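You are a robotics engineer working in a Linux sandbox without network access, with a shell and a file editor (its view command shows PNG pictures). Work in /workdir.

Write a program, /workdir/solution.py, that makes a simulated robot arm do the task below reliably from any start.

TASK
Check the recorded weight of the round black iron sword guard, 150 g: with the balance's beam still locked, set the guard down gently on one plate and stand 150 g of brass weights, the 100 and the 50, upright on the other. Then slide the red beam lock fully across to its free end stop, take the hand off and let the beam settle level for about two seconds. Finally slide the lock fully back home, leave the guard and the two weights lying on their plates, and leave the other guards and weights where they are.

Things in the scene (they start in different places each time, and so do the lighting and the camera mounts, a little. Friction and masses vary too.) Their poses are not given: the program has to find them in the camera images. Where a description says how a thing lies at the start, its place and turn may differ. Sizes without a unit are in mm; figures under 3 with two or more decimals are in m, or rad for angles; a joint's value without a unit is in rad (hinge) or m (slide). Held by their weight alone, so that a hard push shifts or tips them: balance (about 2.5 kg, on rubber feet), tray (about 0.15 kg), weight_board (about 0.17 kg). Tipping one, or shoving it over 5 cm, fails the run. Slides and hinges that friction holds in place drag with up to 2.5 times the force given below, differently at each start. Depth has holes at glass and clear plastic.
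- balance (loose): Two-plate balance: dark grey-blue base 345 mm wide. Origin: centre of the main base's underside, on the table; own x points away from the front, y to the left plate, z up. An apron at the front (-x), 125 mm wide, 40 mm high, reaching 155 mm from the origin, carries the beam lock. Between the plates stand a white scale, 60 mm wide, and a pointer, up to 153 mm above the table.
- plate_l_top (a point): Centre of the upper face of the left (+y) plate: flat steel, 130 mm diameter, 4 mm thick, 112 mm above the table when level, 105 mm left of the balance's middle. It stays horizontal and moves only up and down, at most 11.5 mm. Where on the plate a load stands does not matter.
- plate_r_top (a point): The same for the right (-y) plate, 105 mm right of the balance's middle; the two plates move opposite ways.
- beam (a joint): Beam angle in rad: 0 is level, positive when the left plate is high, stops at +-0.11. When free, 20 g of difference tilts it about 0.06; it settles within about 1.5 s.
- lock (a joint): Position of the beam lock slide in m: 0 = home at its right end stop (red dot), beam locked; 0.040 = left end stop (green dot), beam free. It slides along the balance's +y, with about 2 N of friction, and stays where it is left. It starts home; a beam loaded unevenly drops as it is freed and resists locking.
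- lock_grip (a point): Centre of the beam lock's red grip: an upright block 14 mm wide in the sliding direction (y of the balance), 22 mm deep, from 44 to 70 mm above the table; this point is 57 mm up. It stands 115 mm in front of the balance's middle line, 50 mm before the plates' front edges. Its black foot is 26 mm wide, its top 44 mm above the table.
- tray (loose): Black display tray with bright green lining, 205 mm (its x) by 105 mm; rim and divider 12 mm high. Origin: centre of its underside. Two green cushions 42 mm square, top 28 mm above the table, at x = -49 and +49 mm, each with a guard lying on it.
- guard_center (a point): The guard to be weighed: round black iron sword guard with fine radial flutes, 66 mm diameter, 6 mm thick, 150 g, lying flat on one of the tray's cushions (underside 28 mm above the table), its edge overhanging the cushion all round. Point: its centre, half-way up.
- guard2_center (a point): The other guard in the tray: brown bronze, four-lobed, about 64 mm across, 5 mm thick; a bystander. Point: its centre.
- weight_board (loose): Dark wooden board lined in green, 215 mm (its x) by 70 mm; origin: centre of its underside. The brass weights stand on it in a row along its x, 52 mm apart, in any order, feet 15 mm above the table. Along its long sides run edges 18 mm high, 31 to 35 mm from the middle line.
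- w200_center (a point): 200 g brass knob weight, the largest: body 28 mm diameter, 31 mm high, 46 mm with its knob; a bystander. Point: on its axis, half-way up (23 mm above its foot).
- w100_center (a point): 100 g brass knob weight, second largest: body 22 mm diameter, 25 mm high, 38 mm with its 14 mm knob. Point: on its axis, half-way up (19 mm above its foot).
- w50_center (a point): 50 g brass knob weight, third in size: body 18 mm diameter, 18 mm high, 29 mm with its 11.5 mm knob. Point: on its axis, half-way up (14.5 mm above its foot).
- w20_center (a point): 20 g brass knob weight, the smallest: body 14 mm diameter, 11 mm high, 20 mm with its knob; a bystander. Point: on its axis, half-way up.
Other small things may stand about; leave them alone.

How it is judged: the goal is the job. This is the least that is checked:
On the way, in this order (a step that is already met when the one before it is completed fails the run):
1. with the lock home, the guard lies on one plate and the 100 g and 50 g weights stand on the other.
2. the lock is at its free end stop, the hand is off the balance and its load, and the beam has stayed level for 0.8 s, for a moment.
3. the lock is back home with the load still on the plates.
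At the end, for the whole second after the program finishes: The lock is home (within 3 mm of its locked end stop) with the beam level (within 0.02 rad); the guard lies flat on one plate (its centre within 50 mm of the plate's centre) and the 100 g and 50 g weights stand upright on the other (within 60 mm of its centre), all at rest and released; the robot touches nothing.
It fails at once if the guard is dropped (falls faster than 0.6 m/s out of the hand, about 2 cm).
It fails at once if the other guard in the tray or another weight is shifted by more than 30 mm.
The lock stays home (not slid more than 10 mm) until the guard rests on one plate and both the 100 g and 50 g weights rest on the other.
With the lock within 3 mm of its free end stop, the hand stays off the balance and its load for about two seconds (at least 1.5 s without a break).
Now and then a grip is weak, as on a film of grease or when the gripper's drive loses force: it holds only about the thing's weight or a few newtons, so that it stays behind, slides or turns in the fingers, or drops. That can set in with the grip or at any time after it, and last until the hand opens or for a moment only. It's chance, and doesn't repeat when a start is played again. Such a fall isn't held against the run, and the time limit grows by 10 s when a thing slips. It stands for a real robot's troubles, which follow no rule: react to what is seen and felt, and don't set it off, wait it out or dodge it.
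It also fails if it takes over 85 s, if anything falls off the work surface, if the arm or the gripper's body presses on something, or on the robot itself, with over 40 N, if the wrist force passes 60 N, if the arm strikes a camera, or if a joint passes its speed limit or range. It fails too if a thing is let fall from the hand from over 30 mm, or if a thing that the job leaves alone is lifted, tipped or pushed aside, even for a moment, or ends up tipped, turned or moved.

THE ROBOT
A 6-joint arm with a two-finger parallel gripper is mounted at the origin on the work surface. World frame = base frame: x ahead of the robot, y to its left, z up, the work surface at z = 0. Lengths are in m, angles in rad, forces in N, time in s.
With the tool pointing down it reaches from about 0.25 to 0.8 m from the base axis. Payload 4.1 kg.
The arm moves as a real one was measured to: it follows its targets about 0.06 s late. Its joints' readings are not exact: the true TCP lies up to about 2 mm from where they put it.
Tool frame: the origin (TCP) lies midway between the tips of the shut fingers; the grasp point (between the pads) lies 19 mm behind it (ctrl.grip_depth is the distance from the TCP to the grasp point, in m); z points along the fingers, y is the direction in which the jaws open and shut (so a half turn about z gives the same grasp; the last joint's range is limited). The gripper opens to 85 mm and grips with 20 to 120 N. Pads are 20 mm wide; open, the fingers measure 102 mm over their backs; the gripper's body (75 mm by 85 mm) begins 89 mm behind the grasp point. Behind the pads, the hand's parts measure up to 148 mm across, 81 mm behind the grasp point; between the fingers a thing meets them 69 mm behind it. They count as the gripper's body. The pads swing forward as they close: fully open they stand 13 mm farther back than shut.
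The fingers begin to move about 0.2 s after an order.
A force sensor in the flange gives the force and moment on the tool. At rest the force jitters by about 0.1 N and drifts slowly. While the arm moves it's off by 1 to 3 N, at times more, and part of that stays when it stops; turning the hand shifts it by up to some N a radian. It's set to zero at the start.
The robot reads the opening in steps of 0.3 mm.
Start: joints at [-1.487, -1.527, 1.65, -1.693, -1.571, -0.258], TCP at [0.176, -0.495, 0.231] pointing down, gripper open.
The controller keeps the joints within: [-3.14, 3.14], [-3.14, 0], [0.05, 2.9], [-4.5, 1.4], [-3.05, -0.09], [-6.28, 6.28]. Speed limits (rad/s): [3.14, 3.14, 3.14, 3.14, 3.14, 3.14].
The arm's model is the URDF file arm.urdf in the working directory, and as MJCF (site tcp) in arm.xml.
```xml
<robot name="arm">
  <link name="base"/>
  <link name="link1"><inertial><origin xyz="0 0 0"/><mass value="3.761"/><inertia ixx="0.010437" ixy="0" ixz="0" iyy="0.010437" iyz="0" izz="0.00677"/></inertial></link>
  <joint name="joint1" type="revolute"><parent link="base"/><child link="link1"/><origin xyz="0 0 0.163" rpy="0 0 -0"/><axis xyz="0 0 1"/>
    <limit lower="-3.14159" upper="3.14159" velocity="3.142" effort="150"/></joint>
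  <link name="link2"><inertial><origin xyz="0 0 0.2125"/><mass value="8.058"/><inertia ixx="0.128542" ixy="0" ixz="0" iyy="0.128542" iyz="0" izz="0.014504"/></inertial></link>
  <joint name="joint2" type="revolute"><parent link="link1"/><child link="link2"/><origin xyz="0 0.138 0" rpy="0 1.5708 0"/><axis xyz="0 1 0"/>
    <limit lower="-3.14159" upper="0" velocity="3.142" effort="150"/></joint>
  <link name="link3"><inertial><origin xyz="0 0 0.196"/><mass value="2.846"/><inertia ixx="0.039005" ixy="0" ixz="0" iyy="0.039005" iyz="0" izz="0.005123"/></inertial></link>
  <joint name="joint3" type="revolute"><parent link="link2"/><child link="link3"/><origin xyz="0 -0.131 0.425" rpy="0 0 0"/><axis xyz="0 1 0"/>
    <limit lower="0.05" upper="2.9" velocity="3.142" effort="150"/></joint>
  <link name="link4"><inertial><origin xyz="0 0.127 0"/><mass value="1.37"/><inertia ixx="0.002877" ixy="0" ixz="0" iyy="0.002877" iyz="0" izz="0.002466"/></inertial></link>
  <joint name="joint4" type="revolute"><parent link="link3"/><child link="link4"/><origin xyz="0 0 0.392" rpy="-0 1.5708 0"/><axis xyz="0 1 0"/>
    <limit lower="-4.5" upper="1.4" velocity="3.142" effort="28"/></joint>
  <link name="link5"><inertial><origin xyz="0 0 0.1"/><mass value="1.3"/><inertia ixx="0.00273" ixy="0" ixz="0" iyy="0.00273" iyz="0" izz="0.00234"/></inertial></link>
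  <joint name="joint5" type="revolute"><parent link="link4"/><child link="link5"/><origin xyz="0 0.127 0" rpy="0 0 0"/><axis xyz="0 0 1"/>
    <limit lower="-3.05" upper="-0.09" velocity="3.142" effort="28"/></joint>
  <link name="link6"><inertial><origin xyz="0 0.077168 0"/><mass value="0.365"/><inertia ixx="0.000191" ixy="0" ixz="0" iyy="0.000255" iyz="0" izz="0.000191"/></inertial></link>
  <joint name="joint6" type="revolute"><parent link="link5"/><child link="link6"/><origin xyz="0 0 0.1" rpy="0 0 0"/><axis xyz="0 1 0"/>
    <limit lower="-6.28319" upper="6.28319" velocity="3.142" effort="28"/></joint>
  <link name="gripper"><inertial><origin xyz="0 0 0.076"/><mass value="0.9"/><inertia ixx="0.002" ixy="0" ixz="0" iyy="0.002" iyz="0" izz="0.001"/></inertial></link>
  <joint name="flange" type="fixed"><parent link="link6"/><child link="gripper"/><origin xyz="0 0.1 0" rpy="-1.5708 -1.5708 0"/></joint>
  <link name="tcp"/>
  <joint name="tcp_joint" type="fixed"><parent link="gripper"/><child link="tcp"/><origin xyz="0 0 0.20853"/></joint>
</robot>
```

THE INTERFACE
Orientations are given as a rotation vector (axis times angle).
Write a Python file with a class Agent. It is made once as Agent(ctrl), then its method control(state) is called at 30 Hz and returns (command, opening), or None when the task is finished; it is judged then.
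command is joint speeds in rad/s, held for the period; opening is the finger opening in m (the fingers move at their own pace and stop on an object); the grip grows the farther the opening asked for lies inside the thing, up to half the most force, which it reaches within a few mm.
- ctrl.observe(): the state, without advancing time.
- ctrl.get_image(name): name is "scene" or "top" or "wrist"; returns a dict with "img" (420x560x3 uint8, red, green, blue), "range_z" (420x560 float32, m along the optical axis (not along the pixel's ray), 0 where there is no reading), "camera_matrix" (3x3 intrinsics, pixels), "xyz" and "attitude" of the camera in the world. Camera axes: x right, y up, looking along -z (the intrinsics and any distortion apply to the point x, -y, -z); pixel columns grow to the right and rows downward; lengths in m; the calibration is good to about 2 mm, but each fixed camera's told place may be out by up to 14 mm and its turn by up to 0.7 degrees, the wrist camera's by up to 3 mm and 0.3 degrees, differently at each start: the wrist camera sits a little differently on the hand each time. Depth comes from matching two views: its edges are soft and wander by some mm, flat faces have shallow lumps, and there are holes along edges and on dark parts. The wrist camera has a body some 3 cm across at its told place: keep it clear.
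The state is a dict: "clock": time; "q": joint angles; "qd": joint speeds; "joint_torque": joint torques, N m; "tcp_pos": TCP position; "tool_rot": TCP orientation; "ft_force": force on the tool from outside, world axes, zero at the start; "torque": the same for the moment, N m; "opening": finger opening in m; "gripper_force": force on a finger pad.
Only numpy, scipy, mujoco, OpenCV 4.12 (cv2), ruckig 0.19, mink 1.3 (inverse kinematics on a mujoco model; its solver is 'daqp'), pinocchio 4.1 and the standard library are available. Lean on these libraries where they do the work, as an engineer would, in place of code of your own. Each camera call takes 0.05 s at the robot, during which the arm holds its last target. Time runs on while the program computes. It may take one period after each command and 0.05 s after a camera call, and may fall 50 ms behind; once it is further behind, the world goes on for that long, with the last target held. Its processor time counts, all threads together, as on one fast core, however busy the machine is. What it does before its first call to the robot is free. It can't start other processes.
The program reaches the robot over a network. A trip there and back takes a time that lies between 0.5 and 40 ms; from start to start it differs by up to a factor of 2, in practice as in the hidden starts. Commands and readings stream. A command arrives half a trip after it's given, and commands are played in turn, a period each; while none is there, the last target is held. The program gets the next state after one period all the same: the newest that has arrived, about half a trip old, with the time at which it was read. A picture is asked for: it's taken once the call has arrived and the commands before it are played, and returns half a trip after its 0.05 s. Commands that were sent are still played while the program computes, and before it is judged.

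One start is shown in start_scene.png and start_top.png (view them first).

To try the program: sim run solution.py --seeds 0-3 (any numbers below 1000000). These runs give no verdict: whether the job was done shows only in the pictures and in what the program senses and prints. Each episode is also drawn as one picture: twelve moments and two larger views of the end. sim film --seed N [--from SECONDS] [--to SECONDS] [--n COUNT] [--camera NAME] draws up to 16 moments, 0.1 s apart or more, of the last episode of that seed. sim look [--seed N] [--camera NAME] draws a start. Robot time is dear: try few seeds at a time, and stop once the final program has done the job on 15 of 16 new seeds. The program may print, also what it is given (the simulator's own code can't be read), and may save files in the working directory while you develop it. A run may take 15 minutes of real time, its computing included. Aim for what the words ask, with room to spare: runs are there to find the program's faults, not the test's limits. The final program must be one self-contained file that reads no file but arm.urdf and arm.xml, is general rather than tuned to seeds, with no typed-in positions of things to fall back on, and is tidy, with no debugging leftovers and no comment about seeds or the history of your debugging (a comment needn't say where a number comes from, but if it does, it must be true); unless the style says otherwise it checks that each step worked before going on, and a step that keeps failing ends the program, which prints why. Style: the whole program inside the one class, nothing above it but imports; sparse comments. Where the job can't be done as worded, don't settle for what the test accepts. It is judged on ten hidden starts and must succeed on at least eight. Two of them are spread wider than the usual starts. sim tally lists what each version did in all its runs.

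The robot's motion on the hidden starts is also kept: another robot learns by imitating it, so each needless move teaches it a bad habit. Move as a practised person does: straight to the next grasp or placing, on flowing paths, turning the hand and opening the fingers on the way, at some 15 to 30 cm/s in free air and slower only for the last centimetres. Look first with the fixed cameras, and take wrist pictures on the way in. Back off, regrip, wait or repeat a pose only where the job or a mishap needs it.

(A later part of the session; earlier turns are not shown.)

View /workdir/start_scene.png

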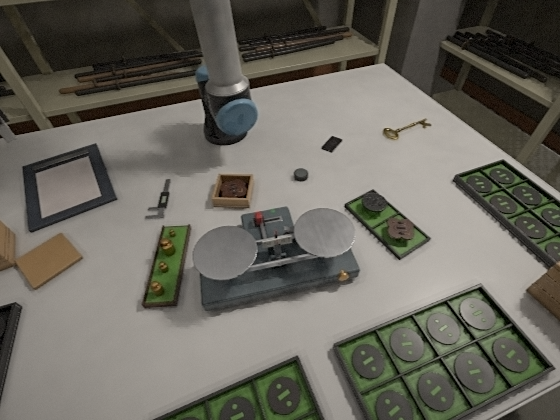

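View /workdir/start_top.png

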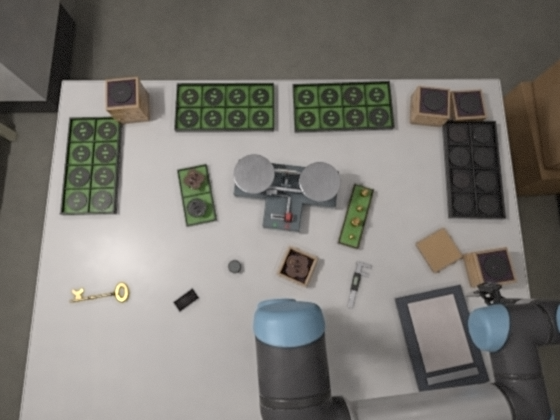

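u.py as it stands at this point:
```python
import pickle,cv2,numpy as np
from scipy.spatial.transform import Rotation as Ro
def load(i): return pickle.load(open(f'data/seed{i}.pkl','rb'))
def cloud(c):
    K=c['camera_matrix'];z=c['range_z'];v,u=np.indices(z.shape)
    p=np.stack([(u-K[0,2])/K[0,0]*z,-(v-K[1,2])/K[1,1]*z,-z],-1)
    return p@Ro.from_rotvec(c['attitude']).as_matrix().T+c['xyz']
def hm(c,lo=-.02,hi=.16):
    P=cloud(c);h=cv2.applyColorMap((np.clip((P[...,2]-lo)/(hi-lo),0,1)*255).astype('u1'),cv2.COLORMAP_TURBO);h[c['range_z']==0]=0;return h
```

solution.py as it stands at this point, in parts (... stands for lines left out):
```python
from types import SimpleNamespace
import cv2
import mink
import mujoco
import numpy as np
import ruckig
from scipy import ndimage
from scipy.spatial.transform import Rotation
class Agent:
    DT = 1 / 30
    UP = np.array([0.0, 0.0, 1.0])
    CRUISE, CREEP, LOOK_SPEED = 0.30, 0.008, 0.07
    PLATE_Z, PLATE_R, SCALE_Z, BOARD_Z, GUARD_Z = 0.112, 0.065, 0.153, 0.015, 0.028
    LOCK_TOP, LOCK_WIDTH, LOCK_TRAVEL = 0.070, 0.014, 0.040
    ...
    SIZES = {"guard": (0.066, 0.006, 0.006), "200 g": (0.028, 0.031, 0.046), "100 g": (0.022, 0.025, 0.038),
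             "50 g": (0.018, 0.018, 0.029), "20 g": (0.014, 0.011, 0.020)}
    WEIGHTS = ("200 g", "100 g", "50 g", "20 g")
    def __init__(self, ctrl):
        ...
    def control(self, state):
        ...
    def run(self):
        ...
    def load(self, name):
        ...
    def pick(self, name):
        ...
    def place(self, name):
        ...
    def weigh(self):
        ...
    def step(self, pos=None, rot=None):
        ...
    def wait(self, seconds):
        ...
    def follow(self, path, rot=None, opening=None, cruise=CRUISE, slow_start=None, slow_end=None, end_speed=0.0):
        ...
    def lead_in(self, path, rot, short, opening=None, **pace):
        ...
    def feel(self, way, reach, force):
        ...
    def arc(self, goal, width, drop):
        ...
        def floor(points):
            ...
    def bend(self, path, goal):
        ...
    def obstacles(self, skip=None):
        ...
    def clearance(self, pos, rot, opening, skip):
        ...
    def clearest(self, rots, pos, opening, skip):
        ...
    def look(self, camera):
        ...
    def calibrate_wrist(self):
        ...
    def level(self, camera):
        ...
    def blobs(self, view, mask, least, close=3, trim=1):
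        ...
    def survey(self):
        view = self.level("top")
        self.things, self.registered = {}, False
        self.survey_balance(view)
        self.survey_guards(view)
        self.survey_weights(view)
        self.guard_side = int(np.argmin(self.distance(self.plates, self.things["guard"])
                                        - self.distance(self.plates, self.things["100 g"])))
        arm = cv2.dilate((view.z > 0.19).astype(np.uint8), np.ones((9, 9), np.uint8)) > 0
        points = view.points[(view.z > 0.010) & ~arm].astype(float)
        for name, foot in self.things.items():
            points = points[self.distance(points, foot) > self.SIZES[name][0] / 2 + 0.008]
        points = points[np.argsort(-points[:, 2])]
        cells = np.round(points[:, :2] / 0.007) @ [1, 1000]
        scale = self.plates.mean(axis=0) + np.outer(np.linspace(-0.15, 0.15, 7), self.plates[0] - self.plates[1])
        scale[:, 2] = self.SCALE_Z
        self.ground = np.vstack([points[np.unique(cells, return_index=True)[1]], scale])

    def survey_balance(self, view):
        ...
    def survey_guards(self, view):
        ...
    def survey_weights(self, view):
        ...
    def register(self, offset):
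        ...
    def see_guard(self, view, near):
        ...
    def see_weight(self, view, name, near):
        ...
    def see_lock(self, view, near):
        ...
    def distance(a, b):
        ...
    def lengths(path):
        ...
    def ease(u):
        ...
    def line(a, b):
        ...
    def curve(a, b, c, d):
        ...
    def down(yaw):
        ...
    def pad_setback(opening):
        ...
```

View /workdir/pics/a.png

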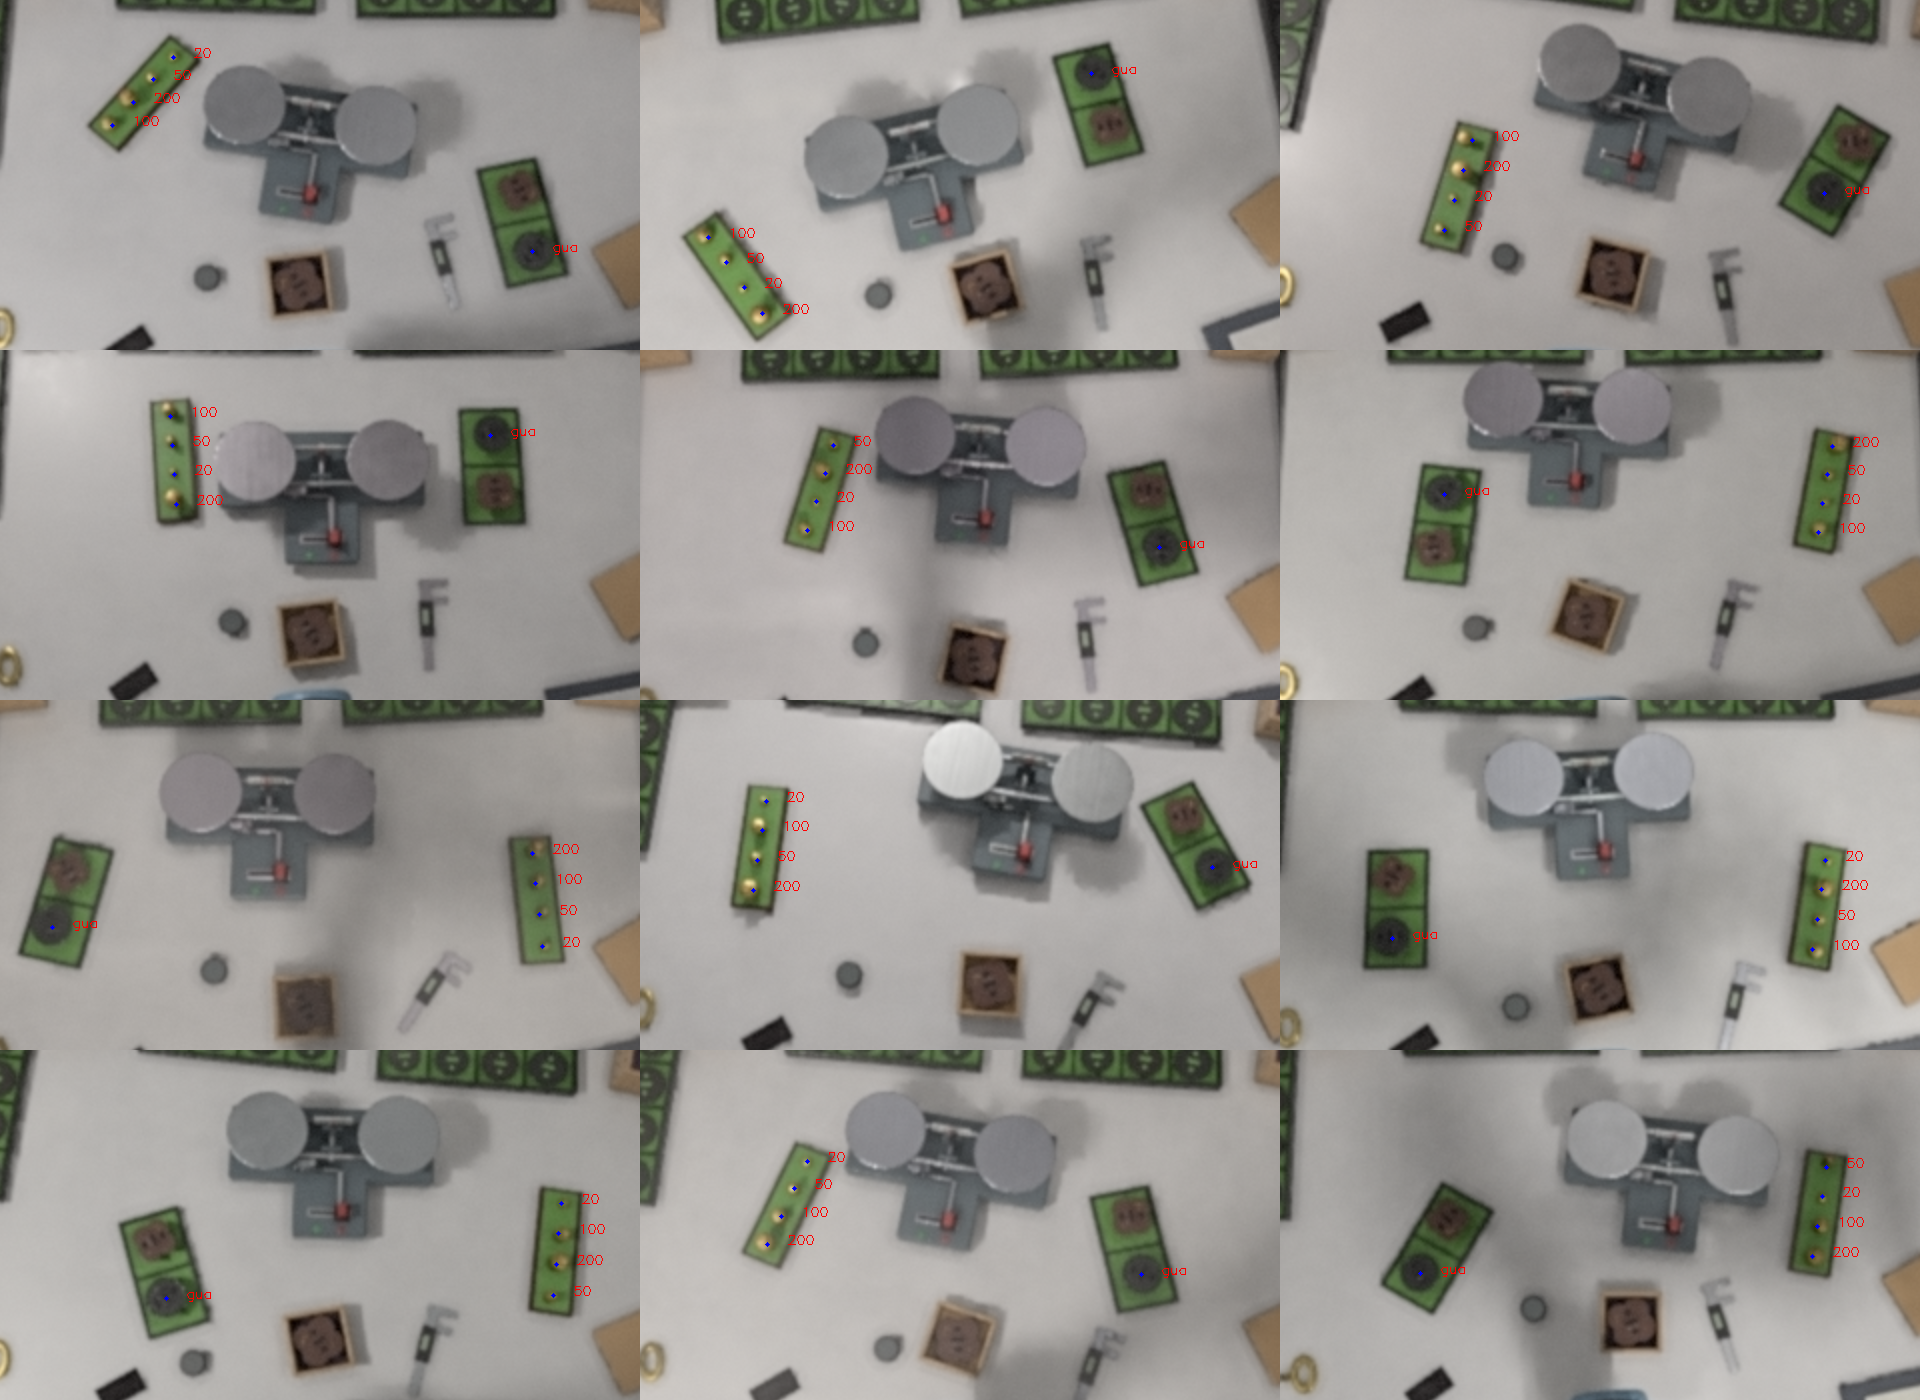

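```bash
cd /workdir; sed -i 's|self.SIZES\[name\]\[0\] / 2 + 0.008\]|self.SIZES[name][0] / 2 + 0.015]|' solution.py
mkdir -p logs; cat > wrap.txt <<'E'

import pickle, time, traceback
Base = Agent
class Tap:
    def __init__(s, c, a): s.c, s.a, s.grip_depth = c, a, c.grip_depth
    def get_image(s, n):
        d = s.c.get_image(n); s.a.shots.append((n, s.a.state['clock'], d, s.a.pos.copy(), s.a.rot.copy())); return d
    def observe(s): return s.c.observe()
class Agent(Base):
    def __init__(s, ctrl):
        s.shots, s.log = [], []
        Base.__init__(s, Tap(ctrl, s))
    def control(s, st):
        t = time.process_time()
        try: out = Base.control(s, st)
        except Exception: traceback.print_exc(); print(traceback.format_exc()); out = None
        j, names = s.job, []
        while j is not None and hasattr(j, 'gi_yieldfrom'): names.append(j.gi_code.co_name); j = j.gi_yieldfrom
        s.log.append(dict(st, pos=s.pos.copy(), qc=s.q.copy(), cmd=s.opening, cpu=time.process_time() - t, where='/'.join(names[1:-1])))
        if out is None:
            n = '%06d' % (abs(s.shots[1][2]['xyz'][0]) * 1e9 % 1e6)
            s.shots.append(('scene', st['clock'], s.ctrl.c.get_image('scene'), s.pos, s.rot))
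            pickle.dump(dict(log=s.log, shots=s.shots, fixes=s.fixes), open('logs/k%s.pkl' % n, 'wb')); print('KEY', n)
        return out
E
cat > go.sh <<'E'
cat solution.py $2 wrap.txt > dev.py
sim run dev.py --seeds $1 > o.txt; grep -v KEY o.txt
awk '/^seed/{s=$2; gsub(":","",s)} /KEY/{print "mv logs/k"$NF".pkl logs/r"s".pkl"}' o.txt | sh
E
time sh go.sh 0; ls pics
```

```text
seed 0: ran (27.47 s, 0.08 s of it while the program computed)
  peaks (forces smoothed over 0.04 s; joint_speed as a share of its limit): {'wrist_N': 14.88, 'joint_speed': 0.55}
  printed:
    guard 33.706153869628906 0.003200610377552332 0.0330514
    100 g 11.33926773071289 0.05397487 0.01489304
    50 g 9.337307929992676 0.044601794 0.015230656
    lock (451.0490417480469, 23.07539939880371) (13.58505630493164, 21.2851619720459) 82.43281555175781 -8.908776512067487 0.0693837
    lock (455.99261474609375, 62.58174133300781) (13.401189804077148, 21.67267417907715) 81.0270004272461 -8.908776512067487 0.069314875
    lock moved 0.039795313793431854
    lock (450.3649597167969, 22.989185333251953) (13.849810600280762, 21.64067268371582) 79.84188842773438 -8.908776512067487 0.06934042
    lock moved -0.039986425905375204
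seed 0 drawn, picture: /workdir/pics/film_15_0.png
1 run
a.png
b.png
film_15_0.png
m_scene.png
m_top.png

real	1m8.189s
user	0m0.048s
sys	0m0.021s
```

View /workdir/pics/film_15_0.png

```bash
cd /workdir; cat > pl.py <<'E'
from u import *
import sys
d=pickle.load(open(f'logs/r{sys.argv[1]}.pkl','rb'));L=d['log']
t=np.array([l['clock'] for l in L]);g=lambda k:np.array([l[k] for l in L])
t0,t1=(float(sys.argv[2]),float(sys.argv[3])) if len(sys.argv)>2 else (0,t[-1])
W=1800
def panel(ys,lo,hi,title,H=220):
    im=np.full((H,W,3),255,'u1')
    for s in range(int(t0),int(t1)+1):
        x=int((s-t0)/(t1-t0)*W);cv2.line(im,(x,0),(x,H),(225,)*3);cv2.putText(im,str(s),(x,H-3),0,.4,(0,0,0))
    for v in np.linspace(lo,hi,5):
        y=int((hi-v)/(hi-lo)*(H-1));cv2.line(im,(0,y),(W,y),(225,)*3);cv2.putText(im,'%g'%round(v,4),(0,max(y,10)),0,.4,(0,0,0))
    for y,c in zip(ys,[(0,0,255),(0,160,0),(255,0,0),(0,0,0)]):
        cv2.polylines(im,[np.c_[(t-t0)/(t1-t0)*W,(hi-y)/(hi-lo)*(H-1)].astype('i4')],False,c,1,cv2.LINE_AA)
    cv2.putText(im,title,(60,14),0,.5,(0,0,0));return im
p=g('tcp_pos');v=np.r_[0,np.linalg.norm(np.diff(p,axis=0),axis=1)/np.maximum(np.diff(t),1e-3)]
cv2.imwrite('pics/p.png',np.vstack([panel([p[:,2],g('pos')[:,2],v],0,.4,'z, zcmd, speed'),panel(g('ft_force').T,-16,16,'F',400),panel([g('opening')*1e3,g('cmd')*1e3,g('gripper_force')],0,100,'open cmd force'),panel(((p-g('pos'))*1e3).T,-4,4,'err'),panel([g('cpu')],0,.1,'cpu',100)]))
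S=[s for s in d['shots'] if s[0]=='wrist'][1:]+d['shots'][-1:]
ims=[cv2.putText(s[2]['img'][...,::-1].copy(),'%.1f'%s[1],(5,20),0,.7,(0,0,255),2) for s in S]
while len(ims)%4: ims.append(ims[0]*0)
cv2.imwrite('pics/w.png',np.vstack([np.hstack(ims[i:i+4]) for i in range(0,len(ims),4)]))
last=''
for l in L:
    if l['where']!=last: last=l['where'];print('%.2f'%l['clock'],last,end=' | ')
E
python pl.py 0
```

View /workdir/pics/p.png

View /workdir/pics/w.png

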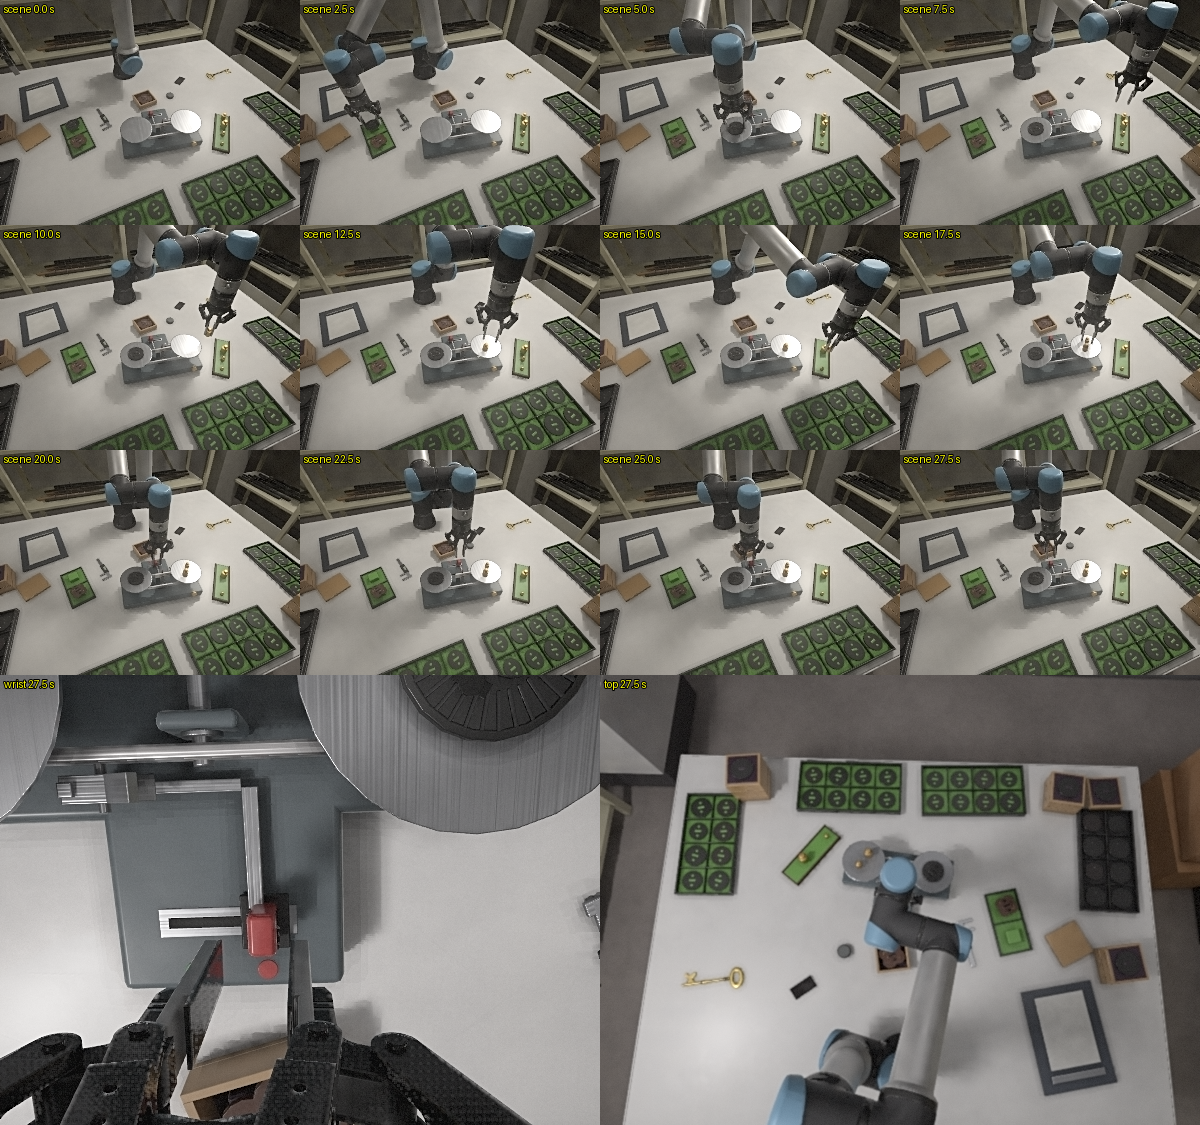

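```text
0.00 load/pick/lead_in/follow | 1.35 load/pick/follow | 2.10 load/pick | 2.50 load/pick/wait | 2.57 load/place/lead_in/follow | 4.13 load/place/follow | 4.82 load/place/feel | 5.38 load/place | 5.72 load/pick/lead_in/follow | 7.70 load/pick/follow | 8.45 load/pick | 8.85 load/pick/wait | 8.92 load/place/lead_in/follow | 10.28 load/place/follow | 10.93 load/place/feel | 11.57 load/place | 11.90 load/pick/lead_in/follow | 13.18 load/pick/follow | 13.93 load/pick | 14.33 load/pick/wait | 14.40 load/place/lead_in/follow | 15.77 load/place/follow | 16.38 load/place/feel | 17.12 load/place | 17.45 weigh/lead_in/follow | 18.63 weigh/follow | 20.25 weigh/feel | 20.85 weigh/follow | 21.38 weigh/wait | 23.08 weigh/follow | 24.67 weigh/feel | 25.27 weigh/follow | 25.80 weigh/wait | 25.90  |
```

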